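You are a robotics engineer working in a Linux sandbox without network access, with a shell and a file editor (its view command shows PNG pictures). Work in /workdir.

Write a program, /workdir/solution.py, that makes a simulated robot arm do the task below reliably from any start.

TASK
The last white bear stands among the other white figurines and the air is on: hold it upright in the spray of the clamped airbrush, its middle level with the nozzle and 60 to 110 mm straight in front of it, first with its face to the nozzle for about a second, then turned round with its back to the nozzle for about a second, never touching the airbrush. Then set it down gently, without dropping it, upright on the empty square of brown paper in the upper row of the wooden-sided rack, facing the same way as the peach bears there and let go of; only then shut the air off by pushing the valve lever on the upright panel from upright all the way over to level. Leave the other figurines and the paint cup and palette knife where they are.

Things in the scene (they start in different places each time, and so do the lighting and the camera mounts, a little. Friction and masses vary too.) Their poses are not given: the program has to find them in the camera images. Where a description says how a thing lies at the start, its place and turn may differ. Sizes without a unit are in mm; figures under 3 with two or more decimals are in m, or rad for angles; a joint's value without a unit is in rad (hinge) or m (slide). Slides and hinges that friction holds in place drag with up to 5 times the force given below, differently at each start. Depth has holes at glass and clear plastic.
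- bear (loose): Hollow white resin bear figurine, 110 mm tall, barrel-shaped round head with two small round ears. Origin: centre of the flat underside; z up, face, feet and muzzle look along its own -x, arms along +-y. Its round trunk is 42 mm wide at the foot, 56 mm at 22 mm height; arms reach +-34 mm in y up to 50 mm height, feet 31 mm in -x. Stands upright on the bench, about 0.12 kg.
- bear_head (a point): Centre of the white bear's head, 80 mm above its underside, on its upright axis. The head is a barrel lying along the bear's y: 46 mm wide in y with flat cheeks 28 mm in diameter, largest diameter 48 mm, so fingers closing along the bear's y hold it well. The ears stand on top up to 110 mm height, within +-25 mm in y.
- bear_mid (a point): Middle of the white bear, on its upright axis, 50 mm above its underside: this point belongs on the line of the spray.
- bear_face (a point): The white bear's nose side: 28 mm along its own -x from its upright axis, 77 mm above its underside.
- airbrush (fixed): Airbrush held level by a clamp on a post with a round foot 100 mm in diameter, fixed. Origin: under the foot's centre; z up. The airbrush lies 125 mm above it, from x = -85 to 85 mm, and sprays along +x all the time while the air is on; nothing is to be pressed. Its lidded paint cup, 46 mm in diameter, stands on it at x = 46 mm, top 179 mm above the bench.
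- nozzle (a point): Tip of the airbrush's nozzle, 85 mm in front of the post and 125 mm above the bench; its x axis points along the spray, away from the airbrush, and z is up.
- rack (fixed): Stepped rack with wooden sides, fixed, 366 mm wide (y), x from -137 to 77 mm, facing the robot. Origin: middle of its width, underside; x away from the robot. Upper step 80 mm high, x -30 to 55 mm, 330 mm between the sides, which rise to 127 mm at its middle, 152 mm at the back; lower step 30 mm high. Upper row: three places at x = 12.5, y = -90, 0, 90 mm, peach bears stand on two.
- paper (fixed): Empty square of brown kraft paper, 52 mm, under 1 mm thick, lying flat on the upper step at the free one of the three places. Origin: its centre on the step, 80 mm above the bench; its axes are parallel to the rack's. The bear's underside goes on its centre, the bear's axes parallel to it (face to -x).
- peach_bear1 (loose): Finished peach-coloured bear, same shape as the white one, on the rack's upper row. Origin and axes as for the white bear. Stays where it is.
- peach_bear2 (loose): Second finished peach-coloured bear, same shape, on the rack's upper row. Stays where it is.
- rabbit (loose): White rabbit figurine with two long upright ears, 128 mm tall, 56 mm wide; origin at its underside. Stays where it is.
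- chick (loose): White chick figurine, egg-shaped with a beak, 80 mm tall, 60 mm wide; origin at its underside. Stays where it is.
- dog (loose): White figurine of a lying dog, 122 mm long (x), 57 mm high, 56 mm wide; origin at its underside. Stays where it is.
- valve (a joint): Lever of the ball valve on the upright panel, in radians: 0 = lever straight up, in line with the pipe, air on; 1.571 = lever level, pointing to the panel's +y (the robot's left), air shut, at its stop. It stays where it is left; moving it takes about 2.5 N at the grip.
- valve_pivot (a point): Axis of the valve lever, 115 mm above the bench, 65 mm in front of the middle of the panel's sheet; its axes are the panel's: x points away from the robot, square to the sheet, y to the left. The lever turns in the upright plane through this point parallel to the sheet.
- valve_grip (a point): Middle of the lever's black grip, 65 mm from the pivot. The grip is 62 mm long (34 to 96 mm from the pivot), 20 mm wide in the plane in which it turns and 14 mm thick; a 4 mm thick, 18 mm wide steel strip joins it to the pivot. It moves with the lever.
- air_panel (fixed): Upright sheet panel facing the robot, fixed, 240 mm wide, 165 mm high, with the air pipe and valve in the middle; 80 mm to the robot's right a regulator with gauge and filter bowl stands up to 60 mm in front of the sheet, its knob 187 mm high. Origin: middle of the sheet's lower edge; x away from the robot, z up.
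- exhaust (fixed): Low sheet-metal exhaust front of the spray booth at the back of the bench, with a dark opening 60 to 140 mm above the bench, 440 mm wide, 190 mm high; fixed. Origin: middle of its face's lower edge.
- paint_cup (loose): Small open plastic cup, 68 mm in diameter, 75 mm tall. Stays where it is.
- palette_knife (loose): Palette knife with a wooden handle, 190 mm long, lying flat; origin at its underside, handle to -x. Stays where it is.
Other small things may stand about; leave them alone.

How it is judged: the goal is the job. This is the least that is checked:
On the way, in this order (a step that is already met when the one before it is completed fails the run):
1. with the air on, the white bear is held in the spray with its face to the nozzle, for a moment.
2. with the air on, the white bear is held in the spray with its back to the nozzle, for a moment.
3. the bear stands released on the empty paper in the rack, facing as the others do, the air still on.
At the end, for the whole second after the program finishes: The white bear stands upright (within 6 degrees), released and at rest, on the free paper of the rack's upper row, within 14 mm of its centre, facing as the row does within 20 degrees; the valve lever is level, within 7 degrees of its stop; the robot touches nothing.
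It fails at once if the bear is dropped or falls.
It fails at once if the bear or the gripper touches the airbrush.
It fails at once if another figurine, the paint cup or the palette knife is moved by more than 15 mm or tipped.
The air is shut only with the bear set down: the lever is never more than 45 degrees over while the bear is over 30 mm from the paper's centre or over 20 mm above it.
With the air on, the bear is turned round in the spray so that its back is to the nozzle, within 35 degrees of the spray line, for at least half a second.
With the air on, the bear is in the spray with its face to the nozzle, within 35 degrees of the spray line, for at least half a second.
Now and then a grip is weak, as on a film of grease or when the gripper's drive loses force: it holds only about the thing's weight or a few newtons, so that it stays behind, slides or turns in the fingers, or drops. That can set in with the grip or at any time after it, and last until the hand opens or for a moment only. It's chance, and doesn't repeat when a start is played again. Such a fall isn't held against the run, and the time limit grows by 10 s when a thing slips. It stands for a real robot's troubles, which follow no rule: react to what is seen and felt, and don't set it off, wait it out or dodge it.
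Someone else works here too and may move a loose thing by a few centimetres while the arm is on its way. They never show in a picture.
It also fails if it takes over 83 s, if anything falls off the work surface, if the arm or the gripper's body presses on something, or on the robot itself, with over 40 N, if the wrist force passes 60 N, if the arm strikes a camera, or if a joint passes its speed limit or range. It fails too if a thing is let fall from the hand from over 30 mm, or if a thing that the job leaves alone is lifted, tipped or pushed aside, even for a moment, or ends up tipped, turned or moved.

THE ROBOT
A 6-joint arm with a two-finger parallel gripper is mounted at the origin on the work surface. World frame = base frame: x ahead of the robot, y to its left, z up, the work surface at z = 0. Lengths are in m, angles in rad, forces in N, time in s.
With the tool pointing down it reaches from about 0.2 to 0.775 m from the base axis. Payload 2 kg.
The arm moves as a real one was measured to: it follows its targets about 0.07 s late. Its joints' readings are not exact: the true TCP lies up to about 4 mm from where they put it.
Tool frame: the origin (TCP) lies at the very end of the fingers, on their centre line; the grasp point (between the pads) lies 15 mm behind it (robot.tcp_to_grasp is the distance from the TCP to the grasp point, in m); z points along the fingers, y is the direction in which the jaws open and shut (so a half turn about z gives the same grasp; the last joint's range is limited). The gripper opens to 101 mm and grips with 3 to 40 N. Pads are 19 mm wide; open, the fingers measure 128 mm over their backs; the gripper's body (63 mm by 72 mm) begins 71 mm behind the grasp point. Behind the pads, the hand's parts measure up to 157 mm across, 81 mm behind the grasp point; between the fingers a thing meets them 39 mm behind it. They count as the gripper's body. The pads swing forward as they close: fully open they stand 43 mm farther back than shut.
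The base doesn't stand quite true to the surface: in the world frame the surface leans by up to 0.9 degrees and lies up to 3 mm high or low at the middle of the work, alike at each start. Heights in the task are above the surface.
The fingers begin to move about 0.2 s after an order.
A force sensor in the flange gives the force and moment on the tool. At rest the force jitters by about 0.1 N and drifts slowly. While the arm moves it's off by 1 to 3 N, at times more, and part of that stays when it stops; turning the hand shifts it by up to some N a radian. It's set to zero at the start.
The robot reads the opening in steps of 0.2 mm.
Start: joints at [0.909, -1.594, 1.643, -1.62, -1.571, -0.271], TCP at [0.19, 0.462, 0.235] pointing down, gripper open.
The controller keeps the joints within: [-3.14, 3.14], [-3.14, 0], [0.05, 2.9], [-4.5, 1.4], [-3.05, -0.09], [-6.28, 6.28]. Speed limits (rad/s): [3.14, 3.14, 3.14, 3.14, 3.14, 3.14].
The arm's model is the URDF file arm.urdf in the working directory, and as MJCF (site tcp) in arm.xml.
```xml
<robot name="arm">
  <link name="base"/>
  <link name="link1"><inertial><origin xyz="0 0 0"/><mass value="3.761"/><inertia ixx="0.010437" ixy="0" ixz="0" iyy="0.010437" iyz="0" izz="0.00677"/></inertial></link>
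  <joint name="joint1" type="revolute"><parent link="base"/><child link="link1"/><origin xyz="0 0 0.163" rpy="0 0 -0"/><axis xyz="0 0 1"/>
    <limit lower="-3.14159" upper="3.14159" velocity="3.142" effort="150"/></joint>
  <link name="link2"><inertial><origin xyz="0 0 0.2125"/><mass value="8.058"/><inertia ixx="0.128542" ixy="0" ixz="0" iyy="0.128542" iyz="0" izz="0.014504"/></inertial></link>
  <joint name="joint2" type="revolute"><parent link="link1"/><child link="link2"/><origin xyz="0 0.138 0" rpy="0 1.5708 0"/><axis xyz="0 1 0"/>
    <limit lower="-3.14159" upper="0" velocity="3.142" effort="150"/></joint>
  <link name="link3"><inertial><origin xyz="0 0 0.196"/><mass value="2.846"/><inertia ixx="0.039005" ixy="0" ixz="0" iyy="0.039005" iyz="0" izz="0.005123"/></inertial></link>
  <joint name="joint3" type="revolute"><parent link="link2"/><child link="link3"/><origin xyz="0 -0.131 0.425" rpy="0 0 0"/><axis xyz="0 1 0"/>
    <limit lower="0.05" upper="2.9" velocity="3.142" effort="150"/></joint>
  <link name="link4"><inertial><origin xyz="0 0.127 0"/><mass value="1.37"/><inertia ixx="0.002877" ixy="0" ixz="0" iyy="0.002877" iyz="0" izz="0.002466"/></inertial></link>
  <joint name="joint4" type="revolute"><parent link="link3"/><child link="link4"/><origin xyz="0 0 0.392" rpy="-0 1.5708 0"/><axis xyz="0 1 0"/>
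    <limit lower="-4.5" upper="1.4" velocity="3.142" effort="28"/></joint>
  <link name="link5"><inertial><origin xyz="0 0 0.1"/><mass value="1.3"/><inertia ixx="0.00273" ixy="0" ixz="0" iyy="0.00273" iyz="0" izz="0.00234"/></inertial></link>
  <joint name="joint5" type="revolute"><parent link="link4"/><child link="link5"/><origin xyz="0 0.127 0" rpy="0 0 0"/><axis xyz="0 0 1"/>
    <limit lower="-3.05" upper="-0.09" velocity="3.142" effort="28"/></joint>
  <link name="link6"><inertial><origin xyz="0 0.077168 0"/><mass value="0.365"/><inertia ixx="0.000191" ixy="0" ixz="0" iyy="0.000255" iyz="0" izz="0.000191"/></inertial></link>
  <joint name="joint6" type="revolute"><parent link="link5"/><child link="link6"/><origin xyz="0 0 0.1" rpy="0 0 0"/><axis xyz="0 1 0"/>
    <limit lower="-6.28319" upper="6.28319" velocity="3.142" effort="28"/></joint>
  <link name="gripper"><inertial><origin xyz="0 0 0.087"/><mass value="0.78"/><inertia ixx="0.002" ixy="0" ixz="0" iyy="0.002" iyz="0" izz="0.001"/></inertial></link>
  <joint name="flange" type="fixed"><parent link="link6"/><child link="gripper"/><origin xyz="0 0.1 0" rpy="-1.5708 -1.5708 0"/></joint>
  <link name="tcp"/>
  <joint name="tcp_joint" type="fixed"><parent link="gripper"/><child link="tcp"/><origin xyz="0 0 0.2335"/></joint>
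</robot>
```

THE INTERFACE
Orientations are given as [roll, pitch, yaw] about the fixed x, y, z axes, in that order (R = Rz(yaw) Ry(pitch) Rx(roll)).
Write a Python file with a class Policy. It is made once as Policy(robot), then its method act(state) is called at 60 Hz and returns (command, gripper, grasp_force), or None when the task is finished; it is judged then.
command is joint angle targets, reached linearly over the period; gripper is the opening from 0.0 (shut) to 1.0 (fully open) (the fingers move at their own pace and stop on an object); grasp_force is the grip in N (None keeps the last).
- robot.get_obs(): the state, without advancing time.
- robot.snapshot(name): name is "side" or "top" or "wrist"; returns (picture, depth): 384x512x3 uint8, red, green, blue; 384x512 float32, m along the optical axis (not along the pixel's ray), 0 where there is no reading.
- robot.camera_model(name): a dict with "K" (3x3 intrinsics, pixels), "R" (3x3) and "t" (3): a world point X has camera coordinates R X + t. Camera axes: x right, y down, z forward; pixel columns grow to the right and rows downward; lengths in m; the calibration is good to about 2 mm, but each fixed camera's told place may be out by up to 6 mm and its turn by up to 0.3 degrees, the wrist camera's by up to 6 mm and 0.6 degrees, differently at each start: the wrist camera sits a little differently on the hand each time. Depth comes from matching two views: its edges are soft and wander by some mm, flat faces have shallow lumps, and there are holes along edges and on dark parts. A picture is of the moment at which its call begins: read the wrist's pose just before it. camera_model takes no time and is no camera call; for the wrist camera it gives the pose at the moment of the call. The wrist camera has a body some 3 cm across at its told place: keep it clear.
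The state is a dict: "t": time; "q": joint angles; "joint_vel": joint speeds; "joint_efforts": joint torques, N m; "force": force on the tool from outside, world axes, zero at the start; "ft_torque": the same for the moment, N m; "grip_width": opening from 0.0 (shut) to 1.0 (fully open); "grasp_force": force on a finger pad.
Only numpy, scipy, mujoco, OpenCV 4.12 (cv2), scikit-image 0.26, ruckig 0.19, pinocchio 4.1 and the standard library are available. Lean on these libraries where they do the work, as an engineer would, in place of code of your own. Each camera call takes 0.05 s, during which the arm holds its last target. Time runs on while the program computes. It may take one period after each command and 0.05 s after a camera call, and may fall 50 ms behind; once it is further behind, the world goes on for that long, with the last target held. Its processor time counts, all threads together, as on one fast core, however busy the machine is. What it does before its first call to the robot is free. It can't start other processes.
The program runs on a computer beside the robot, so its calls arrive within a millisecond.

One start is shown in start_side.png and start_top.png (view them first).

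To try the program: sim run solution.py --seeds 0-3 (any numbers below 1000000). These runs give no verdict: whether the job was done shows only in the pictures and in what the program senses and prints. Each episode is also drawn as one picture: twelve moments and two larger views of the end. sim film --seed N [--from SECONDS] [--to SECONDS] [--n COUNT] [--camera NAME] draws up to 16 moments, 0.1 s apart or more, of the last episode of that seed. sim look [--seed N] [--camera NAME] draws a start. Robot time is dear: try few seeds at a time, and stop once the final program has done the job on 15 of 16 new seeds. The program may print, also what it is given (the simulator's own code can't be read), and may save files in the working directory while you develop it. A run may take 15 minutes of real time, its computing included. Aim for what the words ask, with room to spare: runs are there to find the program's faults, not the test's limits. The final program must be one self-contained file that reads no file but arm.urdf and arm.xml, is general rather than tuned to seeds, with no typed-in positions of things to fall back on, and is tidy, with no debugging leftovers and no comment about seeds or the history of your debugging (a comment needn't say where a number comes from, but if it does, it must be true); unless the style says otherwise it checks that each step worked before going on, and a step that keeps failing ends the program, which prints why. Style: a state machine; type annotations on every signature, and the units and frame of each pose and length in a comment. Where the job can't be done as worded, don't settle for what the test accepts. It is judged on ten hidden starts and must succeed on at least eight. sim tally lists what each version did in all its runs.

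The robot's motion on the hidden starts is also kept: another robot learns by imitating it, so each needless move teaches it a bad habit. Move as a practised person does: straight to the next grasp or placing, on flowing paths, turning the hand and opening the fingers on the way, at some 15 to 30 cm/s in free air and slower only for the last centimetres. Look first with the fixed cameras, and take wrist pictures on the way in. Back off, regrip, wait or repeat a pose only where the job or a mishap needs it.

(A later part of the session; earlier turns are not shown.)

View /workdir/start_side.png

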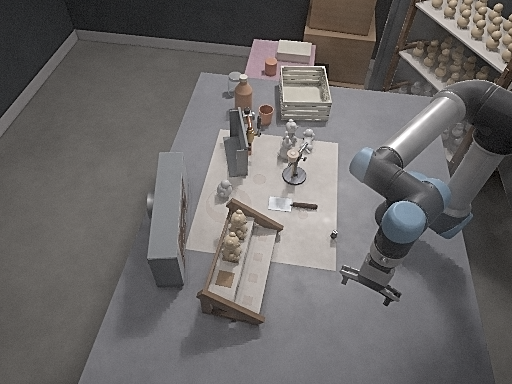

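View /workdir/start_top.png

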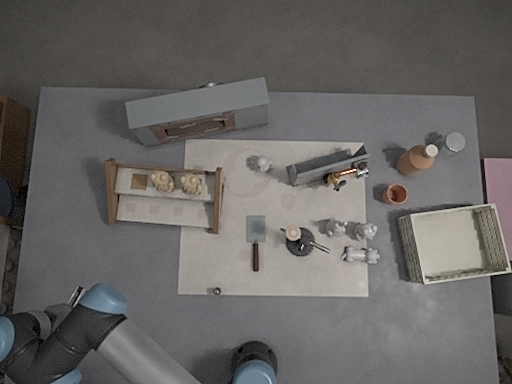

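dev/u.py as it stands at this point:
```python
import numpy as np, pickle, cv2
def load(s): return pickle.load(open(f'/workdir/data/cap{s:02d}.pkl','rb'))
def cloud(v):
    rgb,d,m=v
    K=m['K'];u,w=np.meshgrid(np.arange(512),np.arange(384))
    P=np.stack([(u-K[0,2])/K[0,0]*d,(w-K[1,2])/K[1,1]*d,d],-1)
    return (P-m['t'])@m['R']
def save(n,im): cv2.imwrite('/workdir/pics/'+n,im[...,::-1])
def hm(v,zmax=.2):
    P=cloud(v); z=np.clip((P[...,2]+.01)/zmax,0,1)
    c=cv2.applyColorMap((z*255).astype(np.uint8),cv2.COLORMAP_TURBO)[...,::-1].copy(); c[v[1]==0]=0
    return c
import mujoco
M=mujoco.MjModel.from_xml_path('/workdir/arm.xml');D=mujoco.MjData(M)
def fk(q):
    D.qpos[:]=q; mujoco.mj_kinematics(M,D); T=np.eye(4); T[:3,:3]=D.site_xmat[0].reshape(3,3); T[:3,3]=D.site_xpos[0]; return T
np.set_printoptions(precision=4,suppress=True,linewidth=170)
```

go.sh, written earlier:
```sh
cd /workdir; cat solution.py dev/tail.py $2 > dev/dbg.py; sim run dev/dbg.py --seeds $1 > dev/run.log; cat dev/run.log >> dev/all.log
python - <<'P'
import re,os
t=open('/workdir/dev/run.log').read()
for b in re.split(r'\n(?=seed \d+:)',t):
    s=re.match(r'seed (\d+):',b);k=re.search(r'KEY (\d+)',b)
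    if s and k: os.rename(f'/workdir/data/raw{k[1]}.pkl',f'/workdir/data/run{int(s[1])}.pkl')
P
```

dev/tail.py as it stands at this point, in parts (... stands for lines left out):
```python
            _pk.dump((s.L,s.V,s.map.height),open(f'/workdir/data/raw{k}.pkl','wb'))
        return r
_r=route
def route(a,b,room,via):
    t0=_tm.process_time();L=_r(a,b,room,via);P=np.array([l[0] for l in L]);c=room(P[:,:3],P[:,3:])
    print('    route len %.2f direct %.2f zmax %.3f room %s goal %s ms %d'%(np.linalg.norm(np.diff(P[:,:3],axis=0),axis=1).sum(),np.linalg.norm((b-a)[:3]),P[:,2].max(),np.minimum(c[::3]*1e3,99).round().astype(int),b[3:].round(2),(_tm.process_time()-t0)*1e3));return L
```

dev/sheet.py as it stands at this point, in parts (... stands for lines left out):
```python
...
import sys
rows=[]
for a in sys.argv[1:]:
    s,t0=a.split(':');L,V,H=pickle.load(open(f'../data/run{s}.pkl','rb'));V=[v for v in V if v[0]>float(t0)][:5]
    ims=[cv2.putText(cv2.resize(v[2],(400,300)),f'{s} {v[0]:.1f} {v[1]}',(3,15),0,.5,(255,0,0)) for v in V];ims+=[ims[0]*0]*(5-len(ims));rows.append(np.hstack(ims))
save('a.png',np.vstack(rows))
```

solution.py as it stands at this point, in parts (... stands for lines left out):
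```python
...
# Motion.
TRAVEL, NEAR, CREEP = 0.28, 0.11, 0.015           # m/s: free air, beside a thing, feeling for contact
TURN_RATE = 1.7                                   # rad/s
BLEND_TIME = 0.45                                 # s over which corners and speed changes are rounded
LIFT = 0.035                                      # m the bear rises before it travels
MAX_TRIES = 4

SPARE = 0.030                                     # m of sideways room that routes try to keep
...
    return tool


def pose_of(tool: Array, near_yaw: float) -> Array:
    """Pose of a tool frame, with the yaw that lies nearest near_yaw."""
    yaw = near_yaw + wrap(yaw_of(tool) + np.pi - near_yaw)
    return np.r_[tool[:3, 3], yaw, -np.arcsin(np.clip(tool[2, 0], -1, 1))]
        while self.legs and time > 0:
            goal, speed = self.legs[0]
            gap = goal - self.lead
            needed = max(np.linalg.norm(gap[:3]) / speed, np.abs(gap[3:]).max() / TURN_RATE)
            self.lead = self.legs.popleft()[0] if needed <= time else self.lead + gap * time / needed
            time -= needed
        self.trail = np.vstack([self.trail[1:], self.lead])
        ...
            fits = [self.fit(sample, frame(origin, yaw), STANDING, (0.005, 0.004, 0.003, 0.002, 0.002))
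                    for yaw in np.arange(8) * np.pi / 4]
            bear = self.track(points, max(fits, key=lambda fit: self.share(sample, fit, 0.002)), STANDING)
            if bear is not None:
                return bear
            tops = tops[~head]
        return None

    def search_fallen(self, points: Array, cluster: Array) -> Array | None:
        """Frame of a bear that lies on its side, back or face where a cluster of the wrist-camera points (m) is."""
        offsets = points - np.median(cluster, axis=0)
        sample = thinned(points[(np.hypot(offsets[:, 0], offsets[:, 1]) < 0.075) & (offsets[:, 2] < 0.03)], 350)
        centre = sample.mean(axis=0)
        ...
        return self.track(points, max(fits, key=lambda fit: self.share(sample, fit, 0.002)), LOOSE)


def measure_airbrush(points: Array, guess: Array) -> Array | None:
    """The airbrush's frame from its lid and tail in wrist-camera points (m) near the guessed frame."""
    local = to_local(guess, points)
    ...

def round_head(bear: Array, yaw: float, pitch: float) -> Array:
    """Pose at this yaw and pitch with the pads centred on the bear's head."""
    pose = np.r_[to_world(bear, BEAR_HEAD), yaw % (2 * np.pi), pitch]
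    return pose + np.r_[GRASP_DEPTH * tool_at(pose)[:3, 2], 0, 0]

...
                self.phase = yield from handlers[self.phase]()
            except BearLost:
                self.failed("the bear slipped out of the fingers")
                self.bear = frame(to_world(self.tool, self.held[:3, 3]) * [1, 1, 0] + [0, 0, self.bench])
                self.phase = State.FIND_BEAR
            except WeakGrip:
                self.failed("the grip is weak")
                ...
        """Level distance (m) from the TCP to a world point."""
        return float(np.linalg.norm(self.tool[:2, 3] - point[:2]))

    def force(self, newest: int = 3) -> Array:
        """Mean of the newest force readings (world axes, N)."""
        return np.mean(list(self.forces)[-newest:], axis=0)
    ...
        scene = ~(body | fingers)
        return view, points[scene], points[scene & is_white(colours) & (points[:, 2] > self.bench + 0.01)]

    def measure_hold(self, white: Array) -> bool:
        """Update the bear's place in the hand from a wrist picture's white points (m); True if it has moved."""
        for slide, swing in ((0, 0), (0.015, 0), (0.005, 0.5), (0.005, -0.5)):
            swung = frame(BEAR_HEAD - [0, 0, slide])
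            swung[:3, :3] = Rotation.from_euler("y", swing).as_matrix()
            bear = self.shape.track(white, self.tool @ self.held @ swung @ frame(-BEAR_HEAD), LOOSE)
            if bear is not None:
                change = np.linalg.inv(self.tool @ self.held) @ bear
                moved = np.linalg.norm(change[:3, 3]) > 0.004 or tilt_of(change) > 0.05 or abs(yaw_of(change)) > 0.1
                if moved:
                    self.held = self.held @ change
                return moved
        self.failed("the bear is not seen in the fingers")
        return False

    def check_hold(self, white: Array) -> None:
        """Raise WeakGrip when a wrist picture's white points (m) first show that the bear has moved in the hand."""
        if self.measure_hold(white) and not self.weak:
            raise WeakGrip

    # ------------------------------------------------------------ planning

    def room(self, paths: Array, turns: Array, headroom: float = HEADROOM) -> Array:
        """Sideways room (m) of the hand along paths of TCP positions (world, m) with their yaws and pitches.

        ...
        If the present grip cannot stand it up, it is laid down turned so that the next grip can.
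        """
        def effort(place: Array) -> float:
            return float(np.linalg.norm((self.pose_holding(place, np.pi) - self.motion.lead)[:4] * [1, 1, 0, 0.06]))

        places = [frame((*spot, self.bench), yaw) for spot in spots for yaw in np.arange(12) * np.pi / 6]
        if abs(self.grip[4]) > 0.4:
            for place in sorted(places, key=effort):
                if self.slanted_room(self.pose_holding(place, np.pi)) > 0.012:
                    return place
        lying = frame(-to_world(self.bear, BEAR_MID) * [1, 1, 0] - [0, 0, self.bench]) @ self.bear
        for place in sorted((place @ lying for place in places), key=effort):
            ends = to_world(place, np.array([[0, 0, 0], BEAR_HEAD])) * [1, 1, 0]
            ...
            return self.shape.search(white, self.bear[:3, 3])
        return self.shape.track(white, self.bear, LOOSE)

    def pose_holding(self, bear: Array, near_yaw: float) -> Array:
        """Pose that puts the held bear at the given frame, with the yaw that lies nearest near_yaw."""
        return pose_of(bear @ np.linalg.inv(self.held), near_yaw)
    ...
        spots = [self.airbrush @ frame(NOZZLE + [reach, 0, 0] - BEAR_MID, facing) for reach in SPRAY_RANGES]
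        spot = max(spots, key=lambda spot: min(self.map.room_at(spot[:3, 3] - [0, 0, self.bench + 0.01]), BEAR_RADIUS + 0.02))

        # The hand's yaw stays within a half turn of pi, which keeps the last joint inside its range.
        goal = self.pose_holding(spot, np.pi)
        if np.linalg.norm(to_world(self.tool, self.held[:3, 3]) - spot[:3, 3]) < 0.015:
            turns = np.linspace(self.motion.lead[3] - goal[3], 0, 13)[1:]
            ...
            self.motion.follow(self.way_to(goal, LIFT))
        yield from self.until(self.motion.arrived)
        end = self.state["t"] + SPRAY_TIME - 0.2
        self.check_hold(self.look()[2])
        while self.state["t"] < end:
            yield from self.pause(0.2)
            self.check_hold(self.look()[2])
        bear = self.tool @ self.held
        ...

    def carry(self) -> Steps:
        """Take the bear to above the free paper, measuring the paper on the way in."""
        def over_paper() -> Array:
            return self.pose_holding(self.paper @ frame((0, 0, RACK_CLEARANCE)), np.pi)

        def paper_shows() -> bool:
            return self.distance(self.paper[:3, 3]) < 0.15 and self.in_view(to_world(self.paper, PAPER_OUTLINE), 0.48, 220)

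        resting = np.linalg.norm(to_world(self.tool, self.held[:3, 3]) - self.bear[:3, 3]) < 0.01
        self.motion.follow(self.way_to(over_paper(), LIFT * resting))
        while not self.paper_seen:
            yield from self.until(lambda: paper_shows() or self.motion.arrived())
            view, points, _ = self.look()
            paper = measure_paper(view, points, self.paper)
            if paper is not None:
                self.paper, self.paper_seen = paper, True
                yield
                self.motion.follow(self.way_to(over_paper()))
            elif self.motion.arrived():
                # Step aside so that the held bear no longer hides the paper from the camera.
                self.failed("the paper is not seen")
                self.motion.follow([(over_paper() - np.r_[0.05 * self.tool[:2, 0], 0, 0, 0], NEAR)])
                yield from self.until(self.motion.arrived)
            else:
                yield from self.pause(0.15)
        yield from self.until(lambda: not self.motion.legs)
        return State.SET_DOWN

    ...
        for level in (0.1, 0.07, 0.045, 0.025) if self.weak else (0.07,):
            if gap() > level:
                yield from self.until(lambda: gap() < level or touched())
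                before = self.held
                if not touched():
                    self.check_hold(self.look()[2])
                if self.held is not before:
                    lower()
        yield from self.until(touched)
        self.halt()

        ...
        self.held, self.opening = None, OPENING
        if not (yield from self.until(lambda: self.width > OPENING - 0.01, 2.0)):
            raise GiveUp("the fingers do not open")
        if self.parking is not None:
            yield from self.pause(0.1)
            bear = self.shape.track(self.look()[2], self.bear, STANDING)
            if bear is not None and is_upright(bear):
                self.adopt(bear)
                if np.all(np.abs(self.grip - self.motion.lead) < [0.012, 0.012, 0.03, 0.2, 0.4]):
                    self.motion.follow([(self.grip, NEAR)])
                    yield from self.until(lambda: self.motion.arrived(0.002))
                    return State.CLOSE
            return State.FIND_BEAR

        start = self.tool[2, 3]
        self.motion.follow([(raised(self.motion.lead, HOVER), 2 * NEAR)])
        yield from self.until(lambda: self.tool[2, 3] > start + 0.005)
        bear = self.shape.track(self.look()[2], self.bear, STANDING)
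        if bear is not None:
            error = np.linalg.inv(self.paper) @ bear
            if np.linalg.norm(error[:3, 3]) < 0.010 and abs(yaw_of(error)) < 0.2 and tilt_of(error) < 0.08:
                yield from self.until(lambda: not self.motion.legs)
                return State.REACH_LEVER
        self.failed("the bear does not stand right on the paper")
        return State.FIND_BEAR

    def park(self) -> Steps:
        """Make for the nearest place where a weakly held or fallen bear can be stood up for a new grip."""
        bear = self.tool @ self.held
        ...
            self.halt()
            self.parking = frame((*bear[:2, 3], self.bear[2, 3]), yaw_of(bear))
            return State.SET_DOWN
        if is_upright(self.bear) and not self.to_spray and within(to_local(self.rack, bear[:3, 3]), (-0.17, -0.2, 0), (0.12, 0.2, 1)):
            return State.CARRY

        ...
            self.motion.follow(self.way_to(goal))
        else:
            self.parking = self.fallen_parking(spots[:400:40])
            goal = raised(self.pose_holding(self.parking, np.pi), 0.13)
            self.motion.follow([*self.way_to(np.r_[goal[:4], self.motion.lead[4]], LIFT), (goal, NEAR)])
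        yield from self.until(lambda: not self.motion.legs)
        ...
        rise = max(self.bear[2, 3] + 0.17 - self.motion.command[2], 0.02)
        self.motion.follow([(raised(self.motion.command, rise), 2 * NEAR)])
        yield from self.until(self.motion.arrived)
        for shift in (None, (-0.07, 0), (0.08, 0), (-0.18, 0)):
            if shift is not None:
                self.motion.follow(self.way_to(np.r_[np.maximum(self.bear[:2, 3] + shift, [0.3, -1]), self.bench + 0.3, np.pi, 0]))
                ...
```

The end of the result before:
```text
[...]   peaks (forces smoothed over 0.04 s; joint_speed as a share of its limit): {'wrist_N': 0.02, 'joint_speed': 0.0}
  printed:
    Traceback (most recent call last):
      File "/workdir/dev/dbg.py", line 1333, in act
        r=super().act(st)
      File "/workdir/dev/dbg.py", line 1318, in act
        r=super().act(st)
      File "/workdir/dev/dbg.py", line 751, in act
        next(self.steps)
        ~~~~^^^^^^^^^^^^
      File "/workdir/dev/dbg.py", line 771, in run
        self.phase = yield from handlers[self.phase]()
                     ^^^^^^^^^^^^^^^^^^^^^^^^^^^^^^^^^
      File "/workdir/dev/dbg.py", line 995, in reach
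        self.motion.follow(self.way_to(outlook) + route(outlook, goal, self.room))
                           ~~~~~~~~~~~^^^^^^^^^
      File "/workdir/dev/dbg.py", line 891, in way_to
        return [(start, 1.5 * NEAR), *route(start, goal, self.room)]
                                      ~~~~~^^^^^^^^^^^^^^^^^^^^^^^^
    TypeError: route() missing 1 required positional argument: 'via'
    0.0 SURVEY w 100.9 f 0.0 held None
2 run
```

```bash
cd /workdir; sed -i 's/a,b,room,via/a,b,room/g' dev/tail.py; bash dev/go.sh 9,11 dev/drop.py; grep -v -e 'match False' dev/run.log | awk '!(/match True/ && p){print} {p=/match True/}'
```

```text
seed 9: ran (11.87 s, 0.28 s of it while the program computed)
  peaks (forces smoothed over 0.04 s; joint_speed as a share of its limit): {'wrist_N': 4.83, 'joint_speed': 0.54}; upsets: ['bear was moved 22 mm at 3.4 s']
  printed:
    0.0 SURVEY w 100.9 f 0.0 held None
        route len 0.66 direct 0.66 zmax 0.240 room [99 99 99 99 99 99 99 99 99 99] goal [2.94 0.  ] ms 37
        route len 0.14 direct 0.13 zmax 0.240 room [99 99 99 99 99 99 49 25 30 33] goal [3.14 0.  ] ms 21
    0.3 REACH w 100.9 f 0.0 held None
        measure_airbrush [ 455.7 -137.4    7.7   50.1    0. ] guess [ 464.  -138.     0.    48.6    0. ]
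        match True [ 552.9 -185.     8.    27.4    0. ] 782 0.94
        route len 0.08 direct 0.07 zmax 0.218 room [99 40 41 25 27 29 31 27 28 29] goal [3.62 0.  ] ms 24
    2.95 DESCEND w 98.3 f 0.0 held None
        match True [ 535.4 -195.3    8.6   26.3    0. ] 929 0.98
    3.7 s: the bear is no longer where it was.
        match True [ 535.4 -195.4    8.7   26.5    0. ] 929 0.98
    4.83 CLOSE w 65.0 f 0.0 held None
        match True [ 535.7 -195.9    8.3   25.8    0.9] 913 0.97
        route len 0.27 direct 0.20 zmax 0.193 room [21 29 31 34 32 32 26 25 32 36] goal [4.02 0.  ] ms 45
    5.27 SPRAY_FACE w 45.4 f 31.6 held [ 0.1  0.2 60.3]
    INJECT ('SPRAY_FACE', 0.75, 'drop') 6.0333
    6.2 s: the grip is weak.
        route len 0.08 direct 0.08 zmax 0.182 room [26 25 25 28 27 26 29 29 29 29] goal [3.93 0.  ] ms 45
    6.25 PARK w 46.7 f 0.0 held [ 0.1  0.2 60.3]
    6.5 s: the bear slipped out of the fingers.
    6.5 FIND_BEAR w 36.6 f 0.0 held None
        route len 0.14 direct 0.14 zmax 0.308 room [64 58 67 99 99 99 99 99 99 99] goal [3.14 0.  ] ms 23
        route len 0.15 direct 0.15 zmax 0.308 room [99 99 99 99 99 99 99 99 99 99] goal [3.14 0.  ] ms 19
        route len 0.26 direct 0.26 zmax 0.308 room [99 99 99 99 99 99 99 99 99 99] goal [3.14 0.  ] ms 24
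    Giving up: the bear is nowhere to be seen.
    KEY 003570
seed 11: ran (44.49 s, 0.39 s of it while the program computed)
  peaks (forces smoothed over 0.04 s; joint_speed as a share of its limit): {'wrist_N': 17.53, 'joint_speed': 0.95}
  printed:
    0.0 SURVEY w 100.9 f 0.0 held None
        route len 0.63 direct 0.63 zmax 0.240 room [99 99 99 99 99 99 99 99 99 99] goal [2.81 0.  ] ms 37
        route len 0.16 direct 0.16 zmax 0.240 room [99 99 99 99 99 25 33 47 59 68] goal [3.14 0.  ] ms 47
    0.31 REACH w 100.9 f 0.0 held None
        measure_airbrush [ 388.2 -129.3    6.8   52.7    0. ] guess [ 384.  -134.     0.    53.8    0. ]
        match True [ 469.2 -250.     7.1  -18.     0. ] 827 0.96
        route len 0.08 direct 0.08 zmax 0.194 room [25 30 36 44 53 58 65 70 79 77] goal [2.83 0.  ] ms 23
    2.96 DESCEND w 88.7 f 0.0 held None
        match True [ 470.6 -249.5    8.2  -15.7    0. ] 887 0.98
    4.24 CLOSE w 65.0 f 0.0 held None
        match True [ 471.2 -249.1    8.6  -15.8    0.3] 870 0.98
        route len 0.27 direct 0.26 zmax 0.142 room [70 65 52 39 27 26 27 26 26 33] goal [4.06 0.  ] ms 23
    4.67 SPRAY_FACE w 45.4 f 31.6 held [ 0.3  0.1 60.2]
        match True [492.7   3.5  82.   53.1   0.6] 846 0.97
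    7.06 SPRAY_BACK w 45.4 f 31.1 held [ 0.3  0.1 60.2]
        match True [ 491.     5.3   82.1 -125.3    0.4] 844 0.98
        route len 0.45 direct 0.42 zmax 0.287 room [44 40 28 52 30 36 64 85 99 32] goal [3.17 0.  ] ms 34
    10.29 CARRY w 45.4 f 31.2 held [ 0.3  0.1 60.2]
    INJECT ('CARRY', 0.3, 'drop') 10.6083
    10.8 s: the grip is weak.
        route len 0.15 direct 0.13 zmax 0.219 room [64 36 47 53 30 30 30 29 29 32] goal [1.53 0.  ] ms 20
    10.82 PARK w 46.7 f 0.0 held [ 0.3  0.1 60.2]
    11.1 s: the bear slipped out of the fingers.
    11.07 FIND_BEAR w 36.6 f 0.0 held None
        match True [418.6  46.4  37.9 168.5  95.6] 872 0.85
        route len 0.16 direct 0.16 zmax 0.229 room [99 99 99 99 99 99 99 99 99 99] goal [2.84 0.  ] ms 26
    11.71 DESCEND w 64.3 f 0.0 held None
    13.5 s: the bear is no longer where it was.
    13.6 FIND_BEAR w 65.0 f 0.0 held None
        match True [433.3  94.4  33.6 163.6  91.7] 633 0.89
        route len 0.08 direct 0.08 zmax 0.208 room [99 99 99 99 99 99 99 99 99 99] goal [2.89 0.25] ms 22
    14.53 DESCEND w 65.0 f 0.0 held None
        match True [431.8  94.   32.9 163.9  91.6] 876 0.95
    16.38 CLOSE w 65.0 f 0.0 held None
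        match True [432.1  92.   33.4 161.5  92. ] 770 0.98
        route len 0.16 direct 0.10 zmax 0.142 room [-9 12 19 19 22 23 36 42 43 66] goal [4.47 0.25] ms 22
    16.77 PARK w 50.9 f 28.4 held [-77.6  -0.2  -2.3]
    18.03 SET_DOWN w 50.7 f 30.6 held [-77.6  -0.2  -2.3]
        match True [ 366.   163.    98.1 -106.2   90.3] 752 0.98
    19.55 RELEASE w 50.7 f 31.2 held None
        match True [ 361.2  164.1   33.5 -106.5   91.6] 833 0.96
    19.97 FIND_BEAR w 65.0 f 0.0 held None
        match True [ 361.1  165.    32.6 -107.2   91.1] 730 0.9
        route len 0.05 direct 0.05 zmax 0.203 room [99 99 99 99 99 99 99 99 99 89] goal [ 1.3 -0.8] ms 23
    21.23 DESCEND w 65.0 f 0.0 held None
        match True [ 364.5  161.8   31.  -106.9   90.5] 894 0.92
    24.65 CLOSE w 65.0 f 0.0 held None
        match True [ 365.1  162.2   31.5 -107.4   91. ] 840 0.93
        route len 0.15 direct 0.15 zmax 0.203 room [18 36 40 42 41 68 85 85 82 84] goal [ 1.12 -0.79] ms 23
    25.03 PARK w 50.7 f 28.8 held [56.5 -0.2 36.4]
    26.78 SET_DOWN w 50.5 f 30.1 held [56.5 -0.2 36.4]
        match True [340.3  89.9  73.2 -60.2   0.3] 982 0.93
    28.33 RELEASE w 50.5 f 30.6 held None
        match True [339.5  90.9   5.5 -60.7   0. ] 990 0.92
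    28.73 FIND_BEAR w 65.0 f 0.0 held None
        match True [340.2  90.1   5.4 -59.2   0. ] 731 0.95
        route len 0.03 direct 0.03 zmax 0.175 room [99 99 99 99 99 99 99 99 99 99] goal [2.11 0.  ] ms 18
    29.6 DESCEND w 65.0 f 0.0 held None
        match True [339.7  91.1   4.7 -60.4   0. ] 852 0.97
    31.27 CLOSE w 65.0 f 0.0 held None
        match True [340.8  90.9   4.9 -59.8   0.6] 853 0.98
        route len 0.43 direct 0.42 zmax 0.270 room [27 34 27 36 85 73 50 35 26 29] goal [3.17 0.  ] ms 34
    31.7 CARRY w 45.4 f 28.7 held [ 0.2 -0.2 60.2]
        measure_paper None guess [573.8 396.3  80.    1.7   0. ]
        measure_paper None guess [573.8 396.3  80.    1.7   0. ]
        measure_paper None guess [573.8 396.3  80.    1.7   0. ]
        measure_paper None guess [573.8 396.3  80.    1.7   0. ]
        measure_paper None guess [573.8 396.3  80.    1.7   0. ]
    34.1 s: the paper is not seen.
        measure_paper [576.9 393.9  83.8   1.7   0. ] guess [573.8 396.3  80.    1.7   0. ]
        route len 0.05 direct 0.05 zmax 0.274 room [65 63 62 58 57 52 52 50 49 48] goal [3.17 0.  ] ms 35
    35.18 SET_DOWN w 45.4 f 29.1 held [ 0.2 -0.2 60.2]
        match True [577.6 395.  151.1   1.8   0.7] 838 0.98
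    36.7 RELEASE w 45.4 f 30.1 held None
        match True [577.4 395.   84.2   2.4   0. ] 829 0.98
        route len 0.75 direct 0.75 zmax 0.264 room [99 99 99 99 99 99 99 99 99 99] goal [2.87 0.  ] ms 16
    37.5 REACH_LEVER w 65.0 f 0.0 held None
        measure_panel [ 640.7 -320.9    6.1  -15.     0. ] guess [ 640.  -330.     6.8  -15.5    0. ]
        route len 0.13 direct 0.13 zmax 0.260 room [99 99 99 99 99 99 99 99 99 99] goal [2.88 0.  ] ms 12
    40.2 PUSH_LEVER w -0.0 f 0.0 held None
        measure_lever 1.5378485483396578 guess [ 640.7 -320.9    6.1  -15.     0. ]
    Done: the bear is sprayed and racked, and the air is off.
    43.0 DONE w -0.0 f 0.0 held None
    KEY 899794
seed 9 drawn, picture: /workdir/pics/film_47_9.png
seed 11 drawn, picture: /workdir/pics/film_47_11.png
2 run
```

```bash
cd /workdir/dev; python sheet.py 9:6.3 11:11 11:19 11:27 11:32;  cp ../pics/a.png ../pics/b.png; sed -n '/^seed 9:/,/^seed 11:/p' run.log | grep False; python - <<'E'
from u import *
L,V,H=pickle.load(open('../data/run11.pkl','rb'))
v=np.array([l[0]['joint_vel'] for l in L]);i=np.abs(v).max(1).argmax();print(L[i][0]['t'],L[i][1],v[i],L[i][0]['q'],L[i][3])
E
```

View /workdir/pics/b.png

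View /workdir/pics/film_47_11.png

```text
        match False [716.3 -66.1  95.8  78.7   0. ] 823 0.36
        match False [717.1 -59.8  96.4  80.    4.7] 823 0.39
        match False [744.1 -64.8  94.5 -57.    0. ] 798 0.29
        match False [749.  -60.8  98.  -48.5   8.1] 929 0.3
        match False [697.6 -57.   95.6  37.6   0. ] 962 0.27
        match False [708.2 -60.9  96.4  24.3   3.6] 699 0.34
        match False [438.6 -28.9  32.2  -5.7  82.1] 529 0.35
        match False [ 707.3  -52.3   98.4 -139.6    0. ] 865 0.26
        match False [ 708.1  -55.7  100.4 -139.5    3.1] 870 0.26
        match False [746.5 -53.8  98.2  31.5   0. ] 566 0.21
        match False [718.6 -35.  105.1  27.9  20. ] 608 0.21
        match False [722.1 -10.8  98.2  50.5   0. ] 869 0.18
        match False [711.9 -13.4  99.   43.7   4.4] 902 0.18
        match False [ 484.3 -101.5   30.9  142.    89.9] 846 0.53
30.2833 DESCEND [-1.1681 -0.8606  0.5453 -0.606   1.3257 -2.9997] [ 0.152  -1.893   2.1154 -1.7861 -1.8793 -1.5643] [0.3382 0.0861 0.1582 1.8532 0.2028]
```

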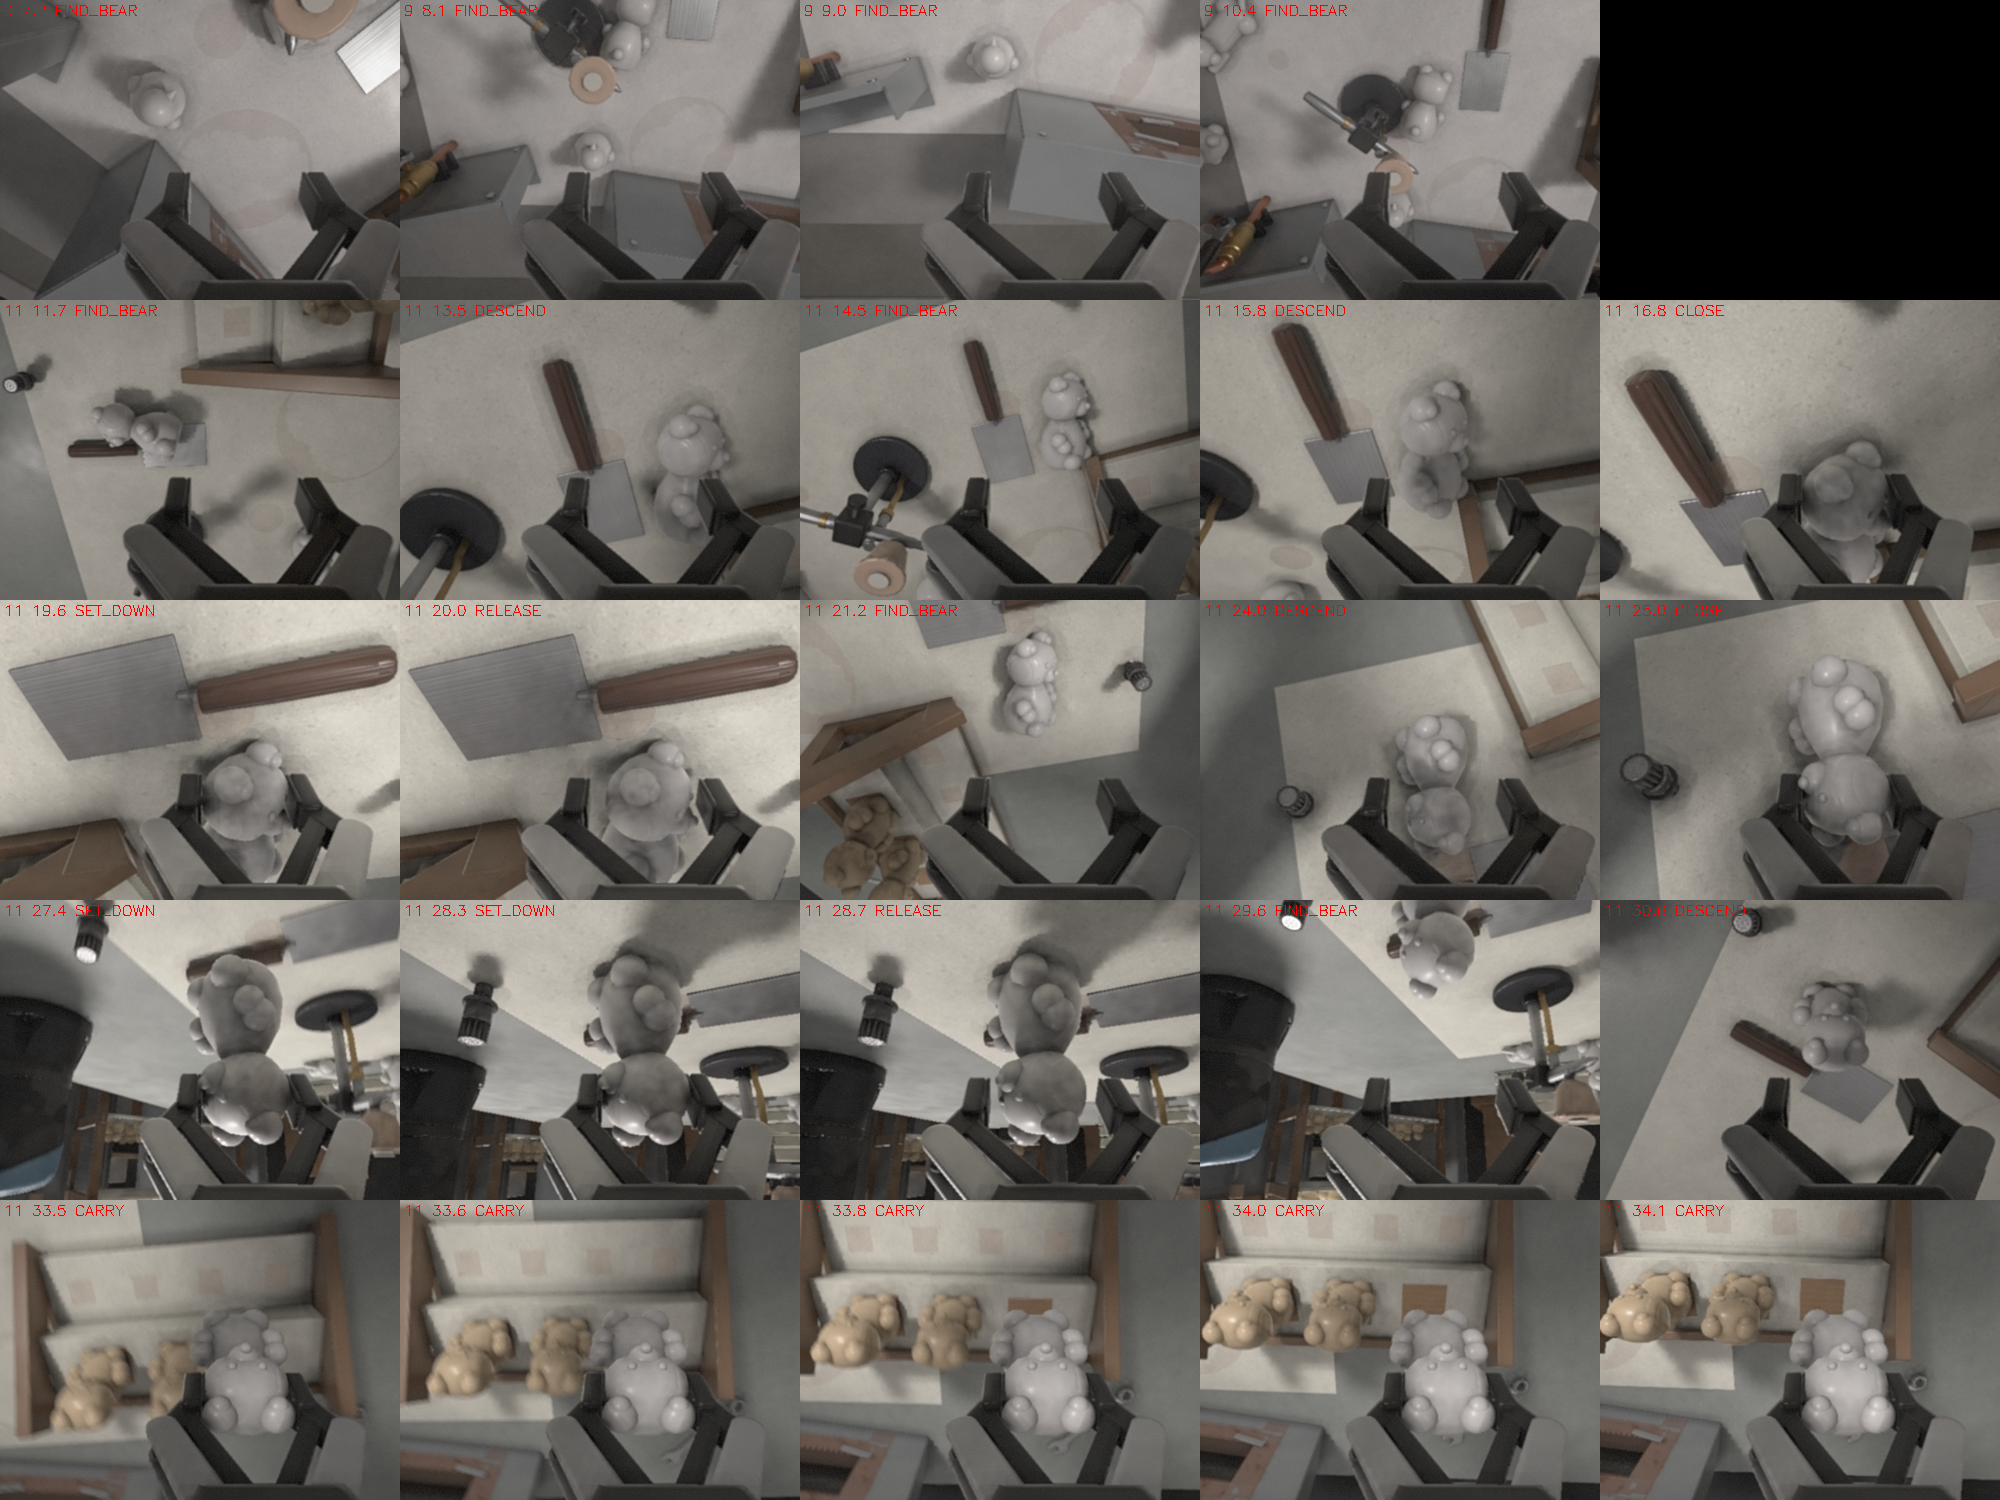

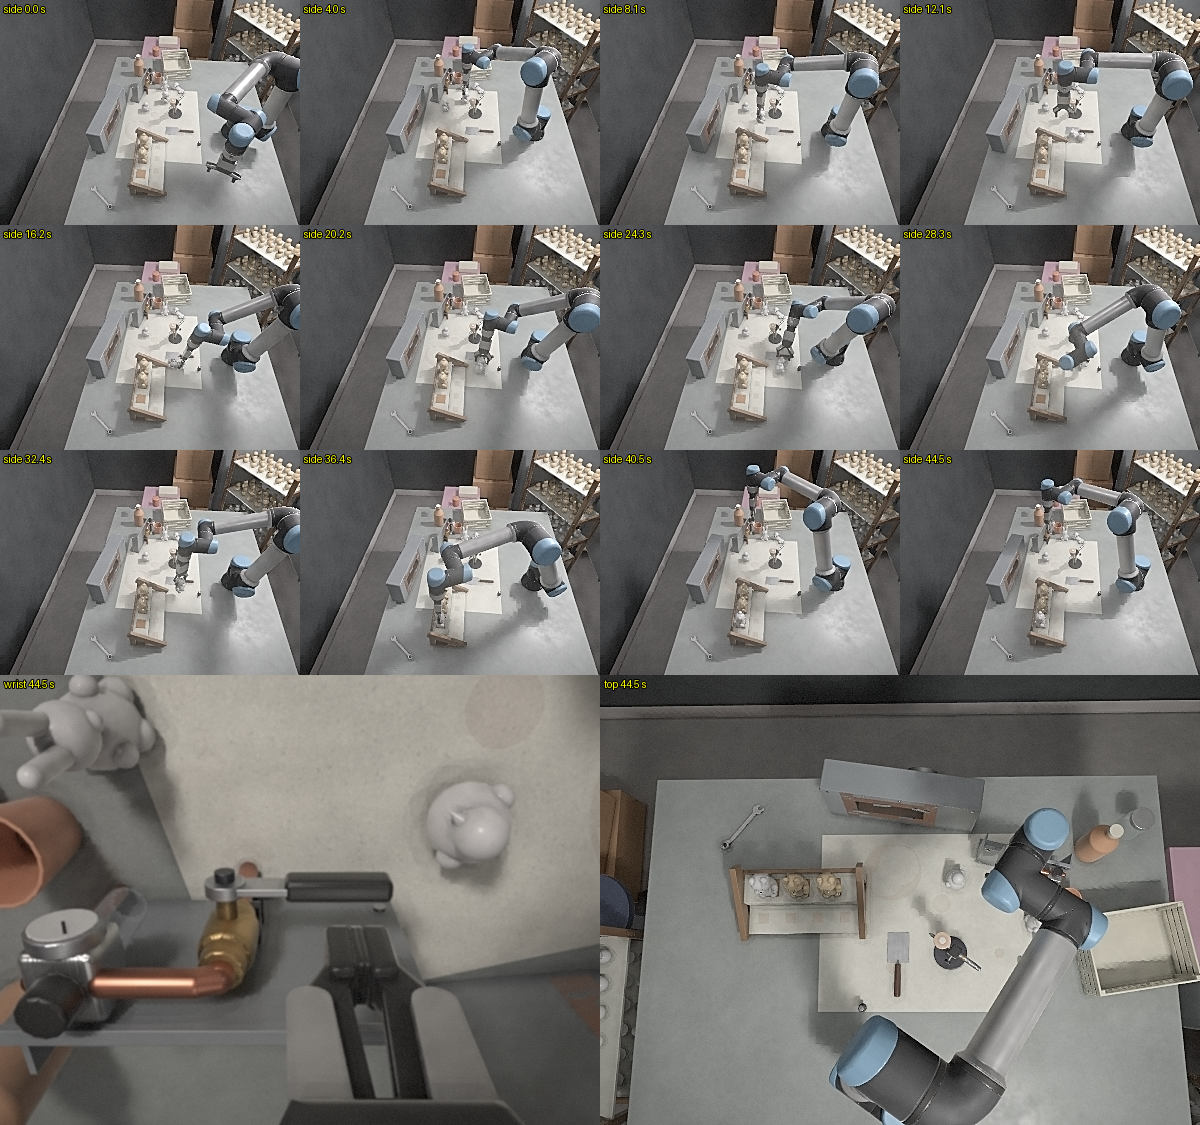

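```bash
cd /workdir; python - <<'E'
exec(open('dev/ed.py').read())
rep("            needed = max(np.linalg.norm(gap[:3]) / speed, np.abs(gap[3:]).max() / TURN_RATE)\n",
"""            turn = abs(gap[3]) * (1 + self.lead[4] ** 2) + 1.6 * abs(gap[4])  # a slanted hand works the joints harder
            needed = max(np.linalg.norm(gap[:3]) / speed, turn / TURN_RATE)
""")
rep("MAX_TRIES = 4","MAX_TRIES = 5")
rep("BLEND_TIME = ","MIDDLE_YAW = 2.2                                  # yaws within a half turn of this keep the last joint in range\nBLEND_TIME = ")
rep("        # The hand's yaw stays within a half turn of pi, which keeps the last joint inside its range.\n","")
rep("near_yaw: float) -> Array:\n        \"\"\"Pose that puts","near_yaw: float = MIDDLE_YAW) -> Array:\n        \"\"\"Pose that puts")
t=t.replace("self.pose_holding(spot, np.pi)","self.pose_holding(spot)").replace("self.pose_holding(place, np.pi)","self.pose_holding(place)").replace("self.pose_holding(self.parking, np.pi)","self.pose_holding(self.parking)")
rep("yaw % (2 * np.pi), pitch]","MIDDLE_YAW + wrap(yaw - MIDDLE_YAW), pitch]")
cut("        offsets = points - np.median(cluster","def measure_airbrush",'''        centre = np.median(cluster, axis=0)
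        for _ in range(3):
            sample = thinned(points[(np.linalg.norm(points - centre, axis=1) < 0.065) & (np.abs(points[:, 2] - centre[2]) < 0.024)], 200)
            centre = sample.mean(axis=0)
        fits = []
        for heading in np.arange(8) * np.pi / 4:
            for roll in np.arange(6) * np.pi / 3:
                bear = frame(centre - [0, 0, 0.018])
                bear[:3, :3] = Rotation.from_euler("ZYZ", [heading, np.pi / 2, roll]).as_matrix()
                fits.append(self.fit(sample, bear @ frame(-BEAR_MID), LOOSE, (0.012, 0.008, 0.006, 0.004, 0.003, 0.002, 0.002)))
        return self.track(points, max(fits, key=lambda fit: self.share(sample, fit, 0.002)), LOOSE)


''')
rep('''                self.bear = frame(to_world(self.tool, self.held[:3, 3]) * [1, 1, 0] + [0, 0, self.bench])
''','''                below = to_world(self.tool, self.held[:3, 3])
                self.bear = frame((*below[:2], self.paper[2, 3] if self.over_rack(below) else self.bench))
''')
rep("within(to_local(self.rack, bear[:3, 3]), (-0.17, -0.2, 0), (0.12, 0.2, 1)):","self.over_rack(bear[:3, 3]):")
rep('''    def force(self''','''    def over_rack(self, point: Array) -> bool:
        """Whether a world point (m) lies over the rack."""
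        return bool(within(to_local(self.rack, point)[:2], (-0.14, -0.2), (0.1, 0.2)))

    def racked(self, bear: Array | None) -> bool:
        """Whether a bear at this frame is sprayed and stands on the paper, facing as the row does."""
        if bear is None or self.to_spray or not self.paper_seen:
            return False
        error = np.linalg.inv(self.paper) @ bear
        return np.linalg.norm(error[:3, 3]) < 0.009 and abs(yaw_of(error)) < 0.2 and tilt_of(error) < 0.08

    def force(self''')
cut("        if self.parking is not None:\n            yield from self.pause(0.1)","    def park(",'''        if self.parking is not None:
            yield from self.pause(0.1)
            bear = self.shape.track(self.look()[2], self.bear, STANDING)
            _, _, _, yaw, lean = self.motion.lead
            if bear is None or not is_upright(bear) or abs(lean) > 0.4:
                return State.FIND_BEAR
            turn = wrap(2 * (yaw_of(bear) - yaw)) / 2
            self.bear, self.grip = bear, pose_of(tool_at(round_head(bear, yaw + turn, lean)), yaw)
            if abs(turn) > 0.2 or self.distance(self.grip) > 0.015:
                return State.FIND_BEAR
            self.motion.follow([(self.grip, NEAR)])
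            yield from self.until(lambda: self.motion.arrived(0.002))
            return State.CLOSE

        start = self.tool[2, 3]
        self.motion.follow([(raised(self.motion.lead, HOVER), 2 * NEAR)])
        yield from self.until(lambda: self.tool[2, 3] > start + 0.005)
        if not self.racked(self.shape.track(self.look()[2], self.bear, STANDING)):
            self.failed("the bear does not stand right on the paper")
            return State.FIND_BEAR
        yield from self.until(lambda: not self.motion.legs)
        return State.REACH_LEVER

''')
rep('''            if bear is not None:
                self.adopt(bear, points)
                self.motion.follow(self.way_to(self.over_grip()))
                return State.DESCEND
        raise''','''            if self.racked(bear):
                return State.REACH_LEVER
            if bear is not None and shift is None and not is_upright(bear):
                self.bear = bear  # it may still be rolling; the next look decides
            elif bear is not None:
                self.adopt(bear, points)
                self.motion.follow(self.way_to(self.over_grip()))
                return State.DESCEND
        raise''')
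rep("(None, (-0.07, 0), (0.08, 0), (-0.18, 0))","(None, (-0.06, 0), (-0.18, 0), (0.08, 0))")
rep('''        lying = frame(-to_world''','''        self.failed("the fallen bear has to be turned first")
        lying = frame(-to_world''')
# hold measurement
cut("    def measure_hold(","    # ------------------------------------------------------------ planning",'''    def measure_hold(self, white: Array) -> bool:
        """Update the bear's place in the hand from a wrist picture's white points (m); True if it has moved."""
        for slide, swing in ((0, 0), (0.015, 0), (0.005, 0.5), (0.005, -0.5)):
            swung = frame(BEAR_HEAD - [0, 0, slide])
            swung[:3, :3] = Rotation.from_euler("y", swing).as_matrix()
            bear = self.shape.track(white, self.tool @ self.held @ swung @ frame(-BEAR_HEAD), LOOSE)
            if bear is not None:
                change = np.linalg.inv(self.tool @ self.held) @ bear
                self.held = self.held @ change
                return np.linalg.norm(change[:3, 3]) > 0.004 or tilt_of(change) > 0.06 or abs(yaw_of(change)) > 0.1
        self.failed("the bear is not seen in the fingers")
        return False

    def check_hold(self) -> bool:
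        """Look whether the bear has moved in the hand; raises WeakGrip the first time it has."""
        before = self.held
        moved = self.measure_hold(self.look()[2])
        if moved and not self.weak:
            raise WeakGrip
        self.held = self.held if moved else before
        return moved

''')
t=t.replace("self.check_hold(self.look()[2])","self.check_hold()")
rep('''                before = self.held
                if not touched():
                    self.check_hold()
                if self.held is not before:
                    lower()
''','''                if not touched() and self.check_hold():
                    lower()
''')
cut("        def over_paper()","        resting =",'''        def over_paper() -> Array:
            """Pose over the paper; until that is measured, a little aside so that the bear does not hide it."""
            pose = self.pose_holding(self.paper @ frame((0, 0, RACK_CLEARANCE)))
            aside = 0 if self.paper_seen else 0.02 * (1 + self.failures.get("the paper is not seen", 0))
            return pose - aside * np.array([np.cos(pose[3]), np.sin(pose[3]), 0, 0, 0])

        def paper_shows() -> bool:
            corners = to_world(self.paper, PAPER_OUTLINE)
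            rays = to_local(self.tool, corners) - CAMERA
            misses = np.linalg.norm(np.cross(rays, to_world(self.held, BEAR_MID / 2) - CAMERA), axis=1) / np.linalg.norm(rays, axis=1)
            return self.distance(self.paper[:3, 3]) < 0.15 and misses.min() > 0.038 and self.in_view(corners, 0.48, 220)

''')
cut("                # Step aside so that","            else:\n                yield from self.pause(0.15)",'''                self.failed("the paper is not seen")
                self.motion.follow([(over_paper(), NEAR)])
                yield from self.until(self.motion.arrived)
''')
done()
E
cd dev; cat > t5.py <<'E'
import sys,os,time;sys.path.insert(0,'/workdir');os.chdir('/workdir')
from u import *
import solution as S
class R:
    def __init__(s,d): s.d=d
    def camera_model(s,n): return s.d[n][2]
    def snapshot(s,n): return s.d[n][:2]
    def get_obs(s): return s.o
for s in (9,11):
    d=load(s);r=R(d);p=S.Policy(r);p.act(d['state']);p.bench=.0075;p.camera_error*=0
    L,V,H=pickle.load(open(f'data/run{s}.pkl','rb'))
    for v in V:
        if v[1]!='FIND_BEAR':continue
        r.d['wrist']=(v[2],v[3],dict(K=v[4],R=v[5],t=-v[5]@v[6]));r.o=min(L,key=lambda l:abs(l[0]['t']-v[0]))[0];p.width=v[8]
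        _,pts,w=p.look();t=time.process_time()
        for c in p.map.newcomers(w-[0,0,p.bench]):
            top=np.percentile(w[c,2],99);b=p.shape.search_fallen(w,w[c]) if top<.1 else None
            print(s,round(v[0],1),c.sum(),w[c].mean(0),round(top,3),None if b is None else (b[:3,3],b[:3,2],round(p.shape.share(p.shape.around(w,b,1000),b,.0025),2)),round(time.process_time()-t,2))
E
python t5.py
```

```text
9 7.2 1830 [ 0.7114 -0.0793  0.1481] 0.198 None 0.0
9 8.1 652 [ 0.4445 -0.0563  0.0528] 0.062 (array([ 0.4984, -0.0749,  0.0362]), array([-0.953 ,  0.3009, -0.0339]), 0.87) 0.15
9 9.0 193 [ 0.7021 -0.0737  0.1799] 0.2 None 0.0
9 10.4 610 [ 0.4337 -0.0568  0.0493] 0.061 (array([ 0.4981, -0.0765,  0.0354]), array([-0.9494,  0.3111, -0.0432]), 0.91) 0.14
11 11.7 1002 [0.3747 0.0701 0.053 ] 0.07 (array([0.4186, 0.0464, 0.038 ]), array([-0.9508,  0.2938, -0.0982]), 0.85) 0.13
11 14.5 1217 [0.3768 0.1058 0.052 ] 0.067 (array([0.4333, 0.0947, 0.0333]), array([-0.9702,  0.2406, -0.0282]), 0.9) 0.1
11 21.2 1382 [0.346  0.1072 0.0511] 0.067 (array([0.3613, 0.165 , 0.0327]), array([-0.2736, -0.9616, -0.021 ]), 0.9) 0.1
11 29.6 2915 [0.0497 0.0231 0.1142] 0.202 None 0.0
11 29.6 2192 [0.3428 0.104  0.0869] 0.114 None 0.0
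11 29.6 234 [-0.7133 -0.4989  0.2976] 0.343 None 0.0
```

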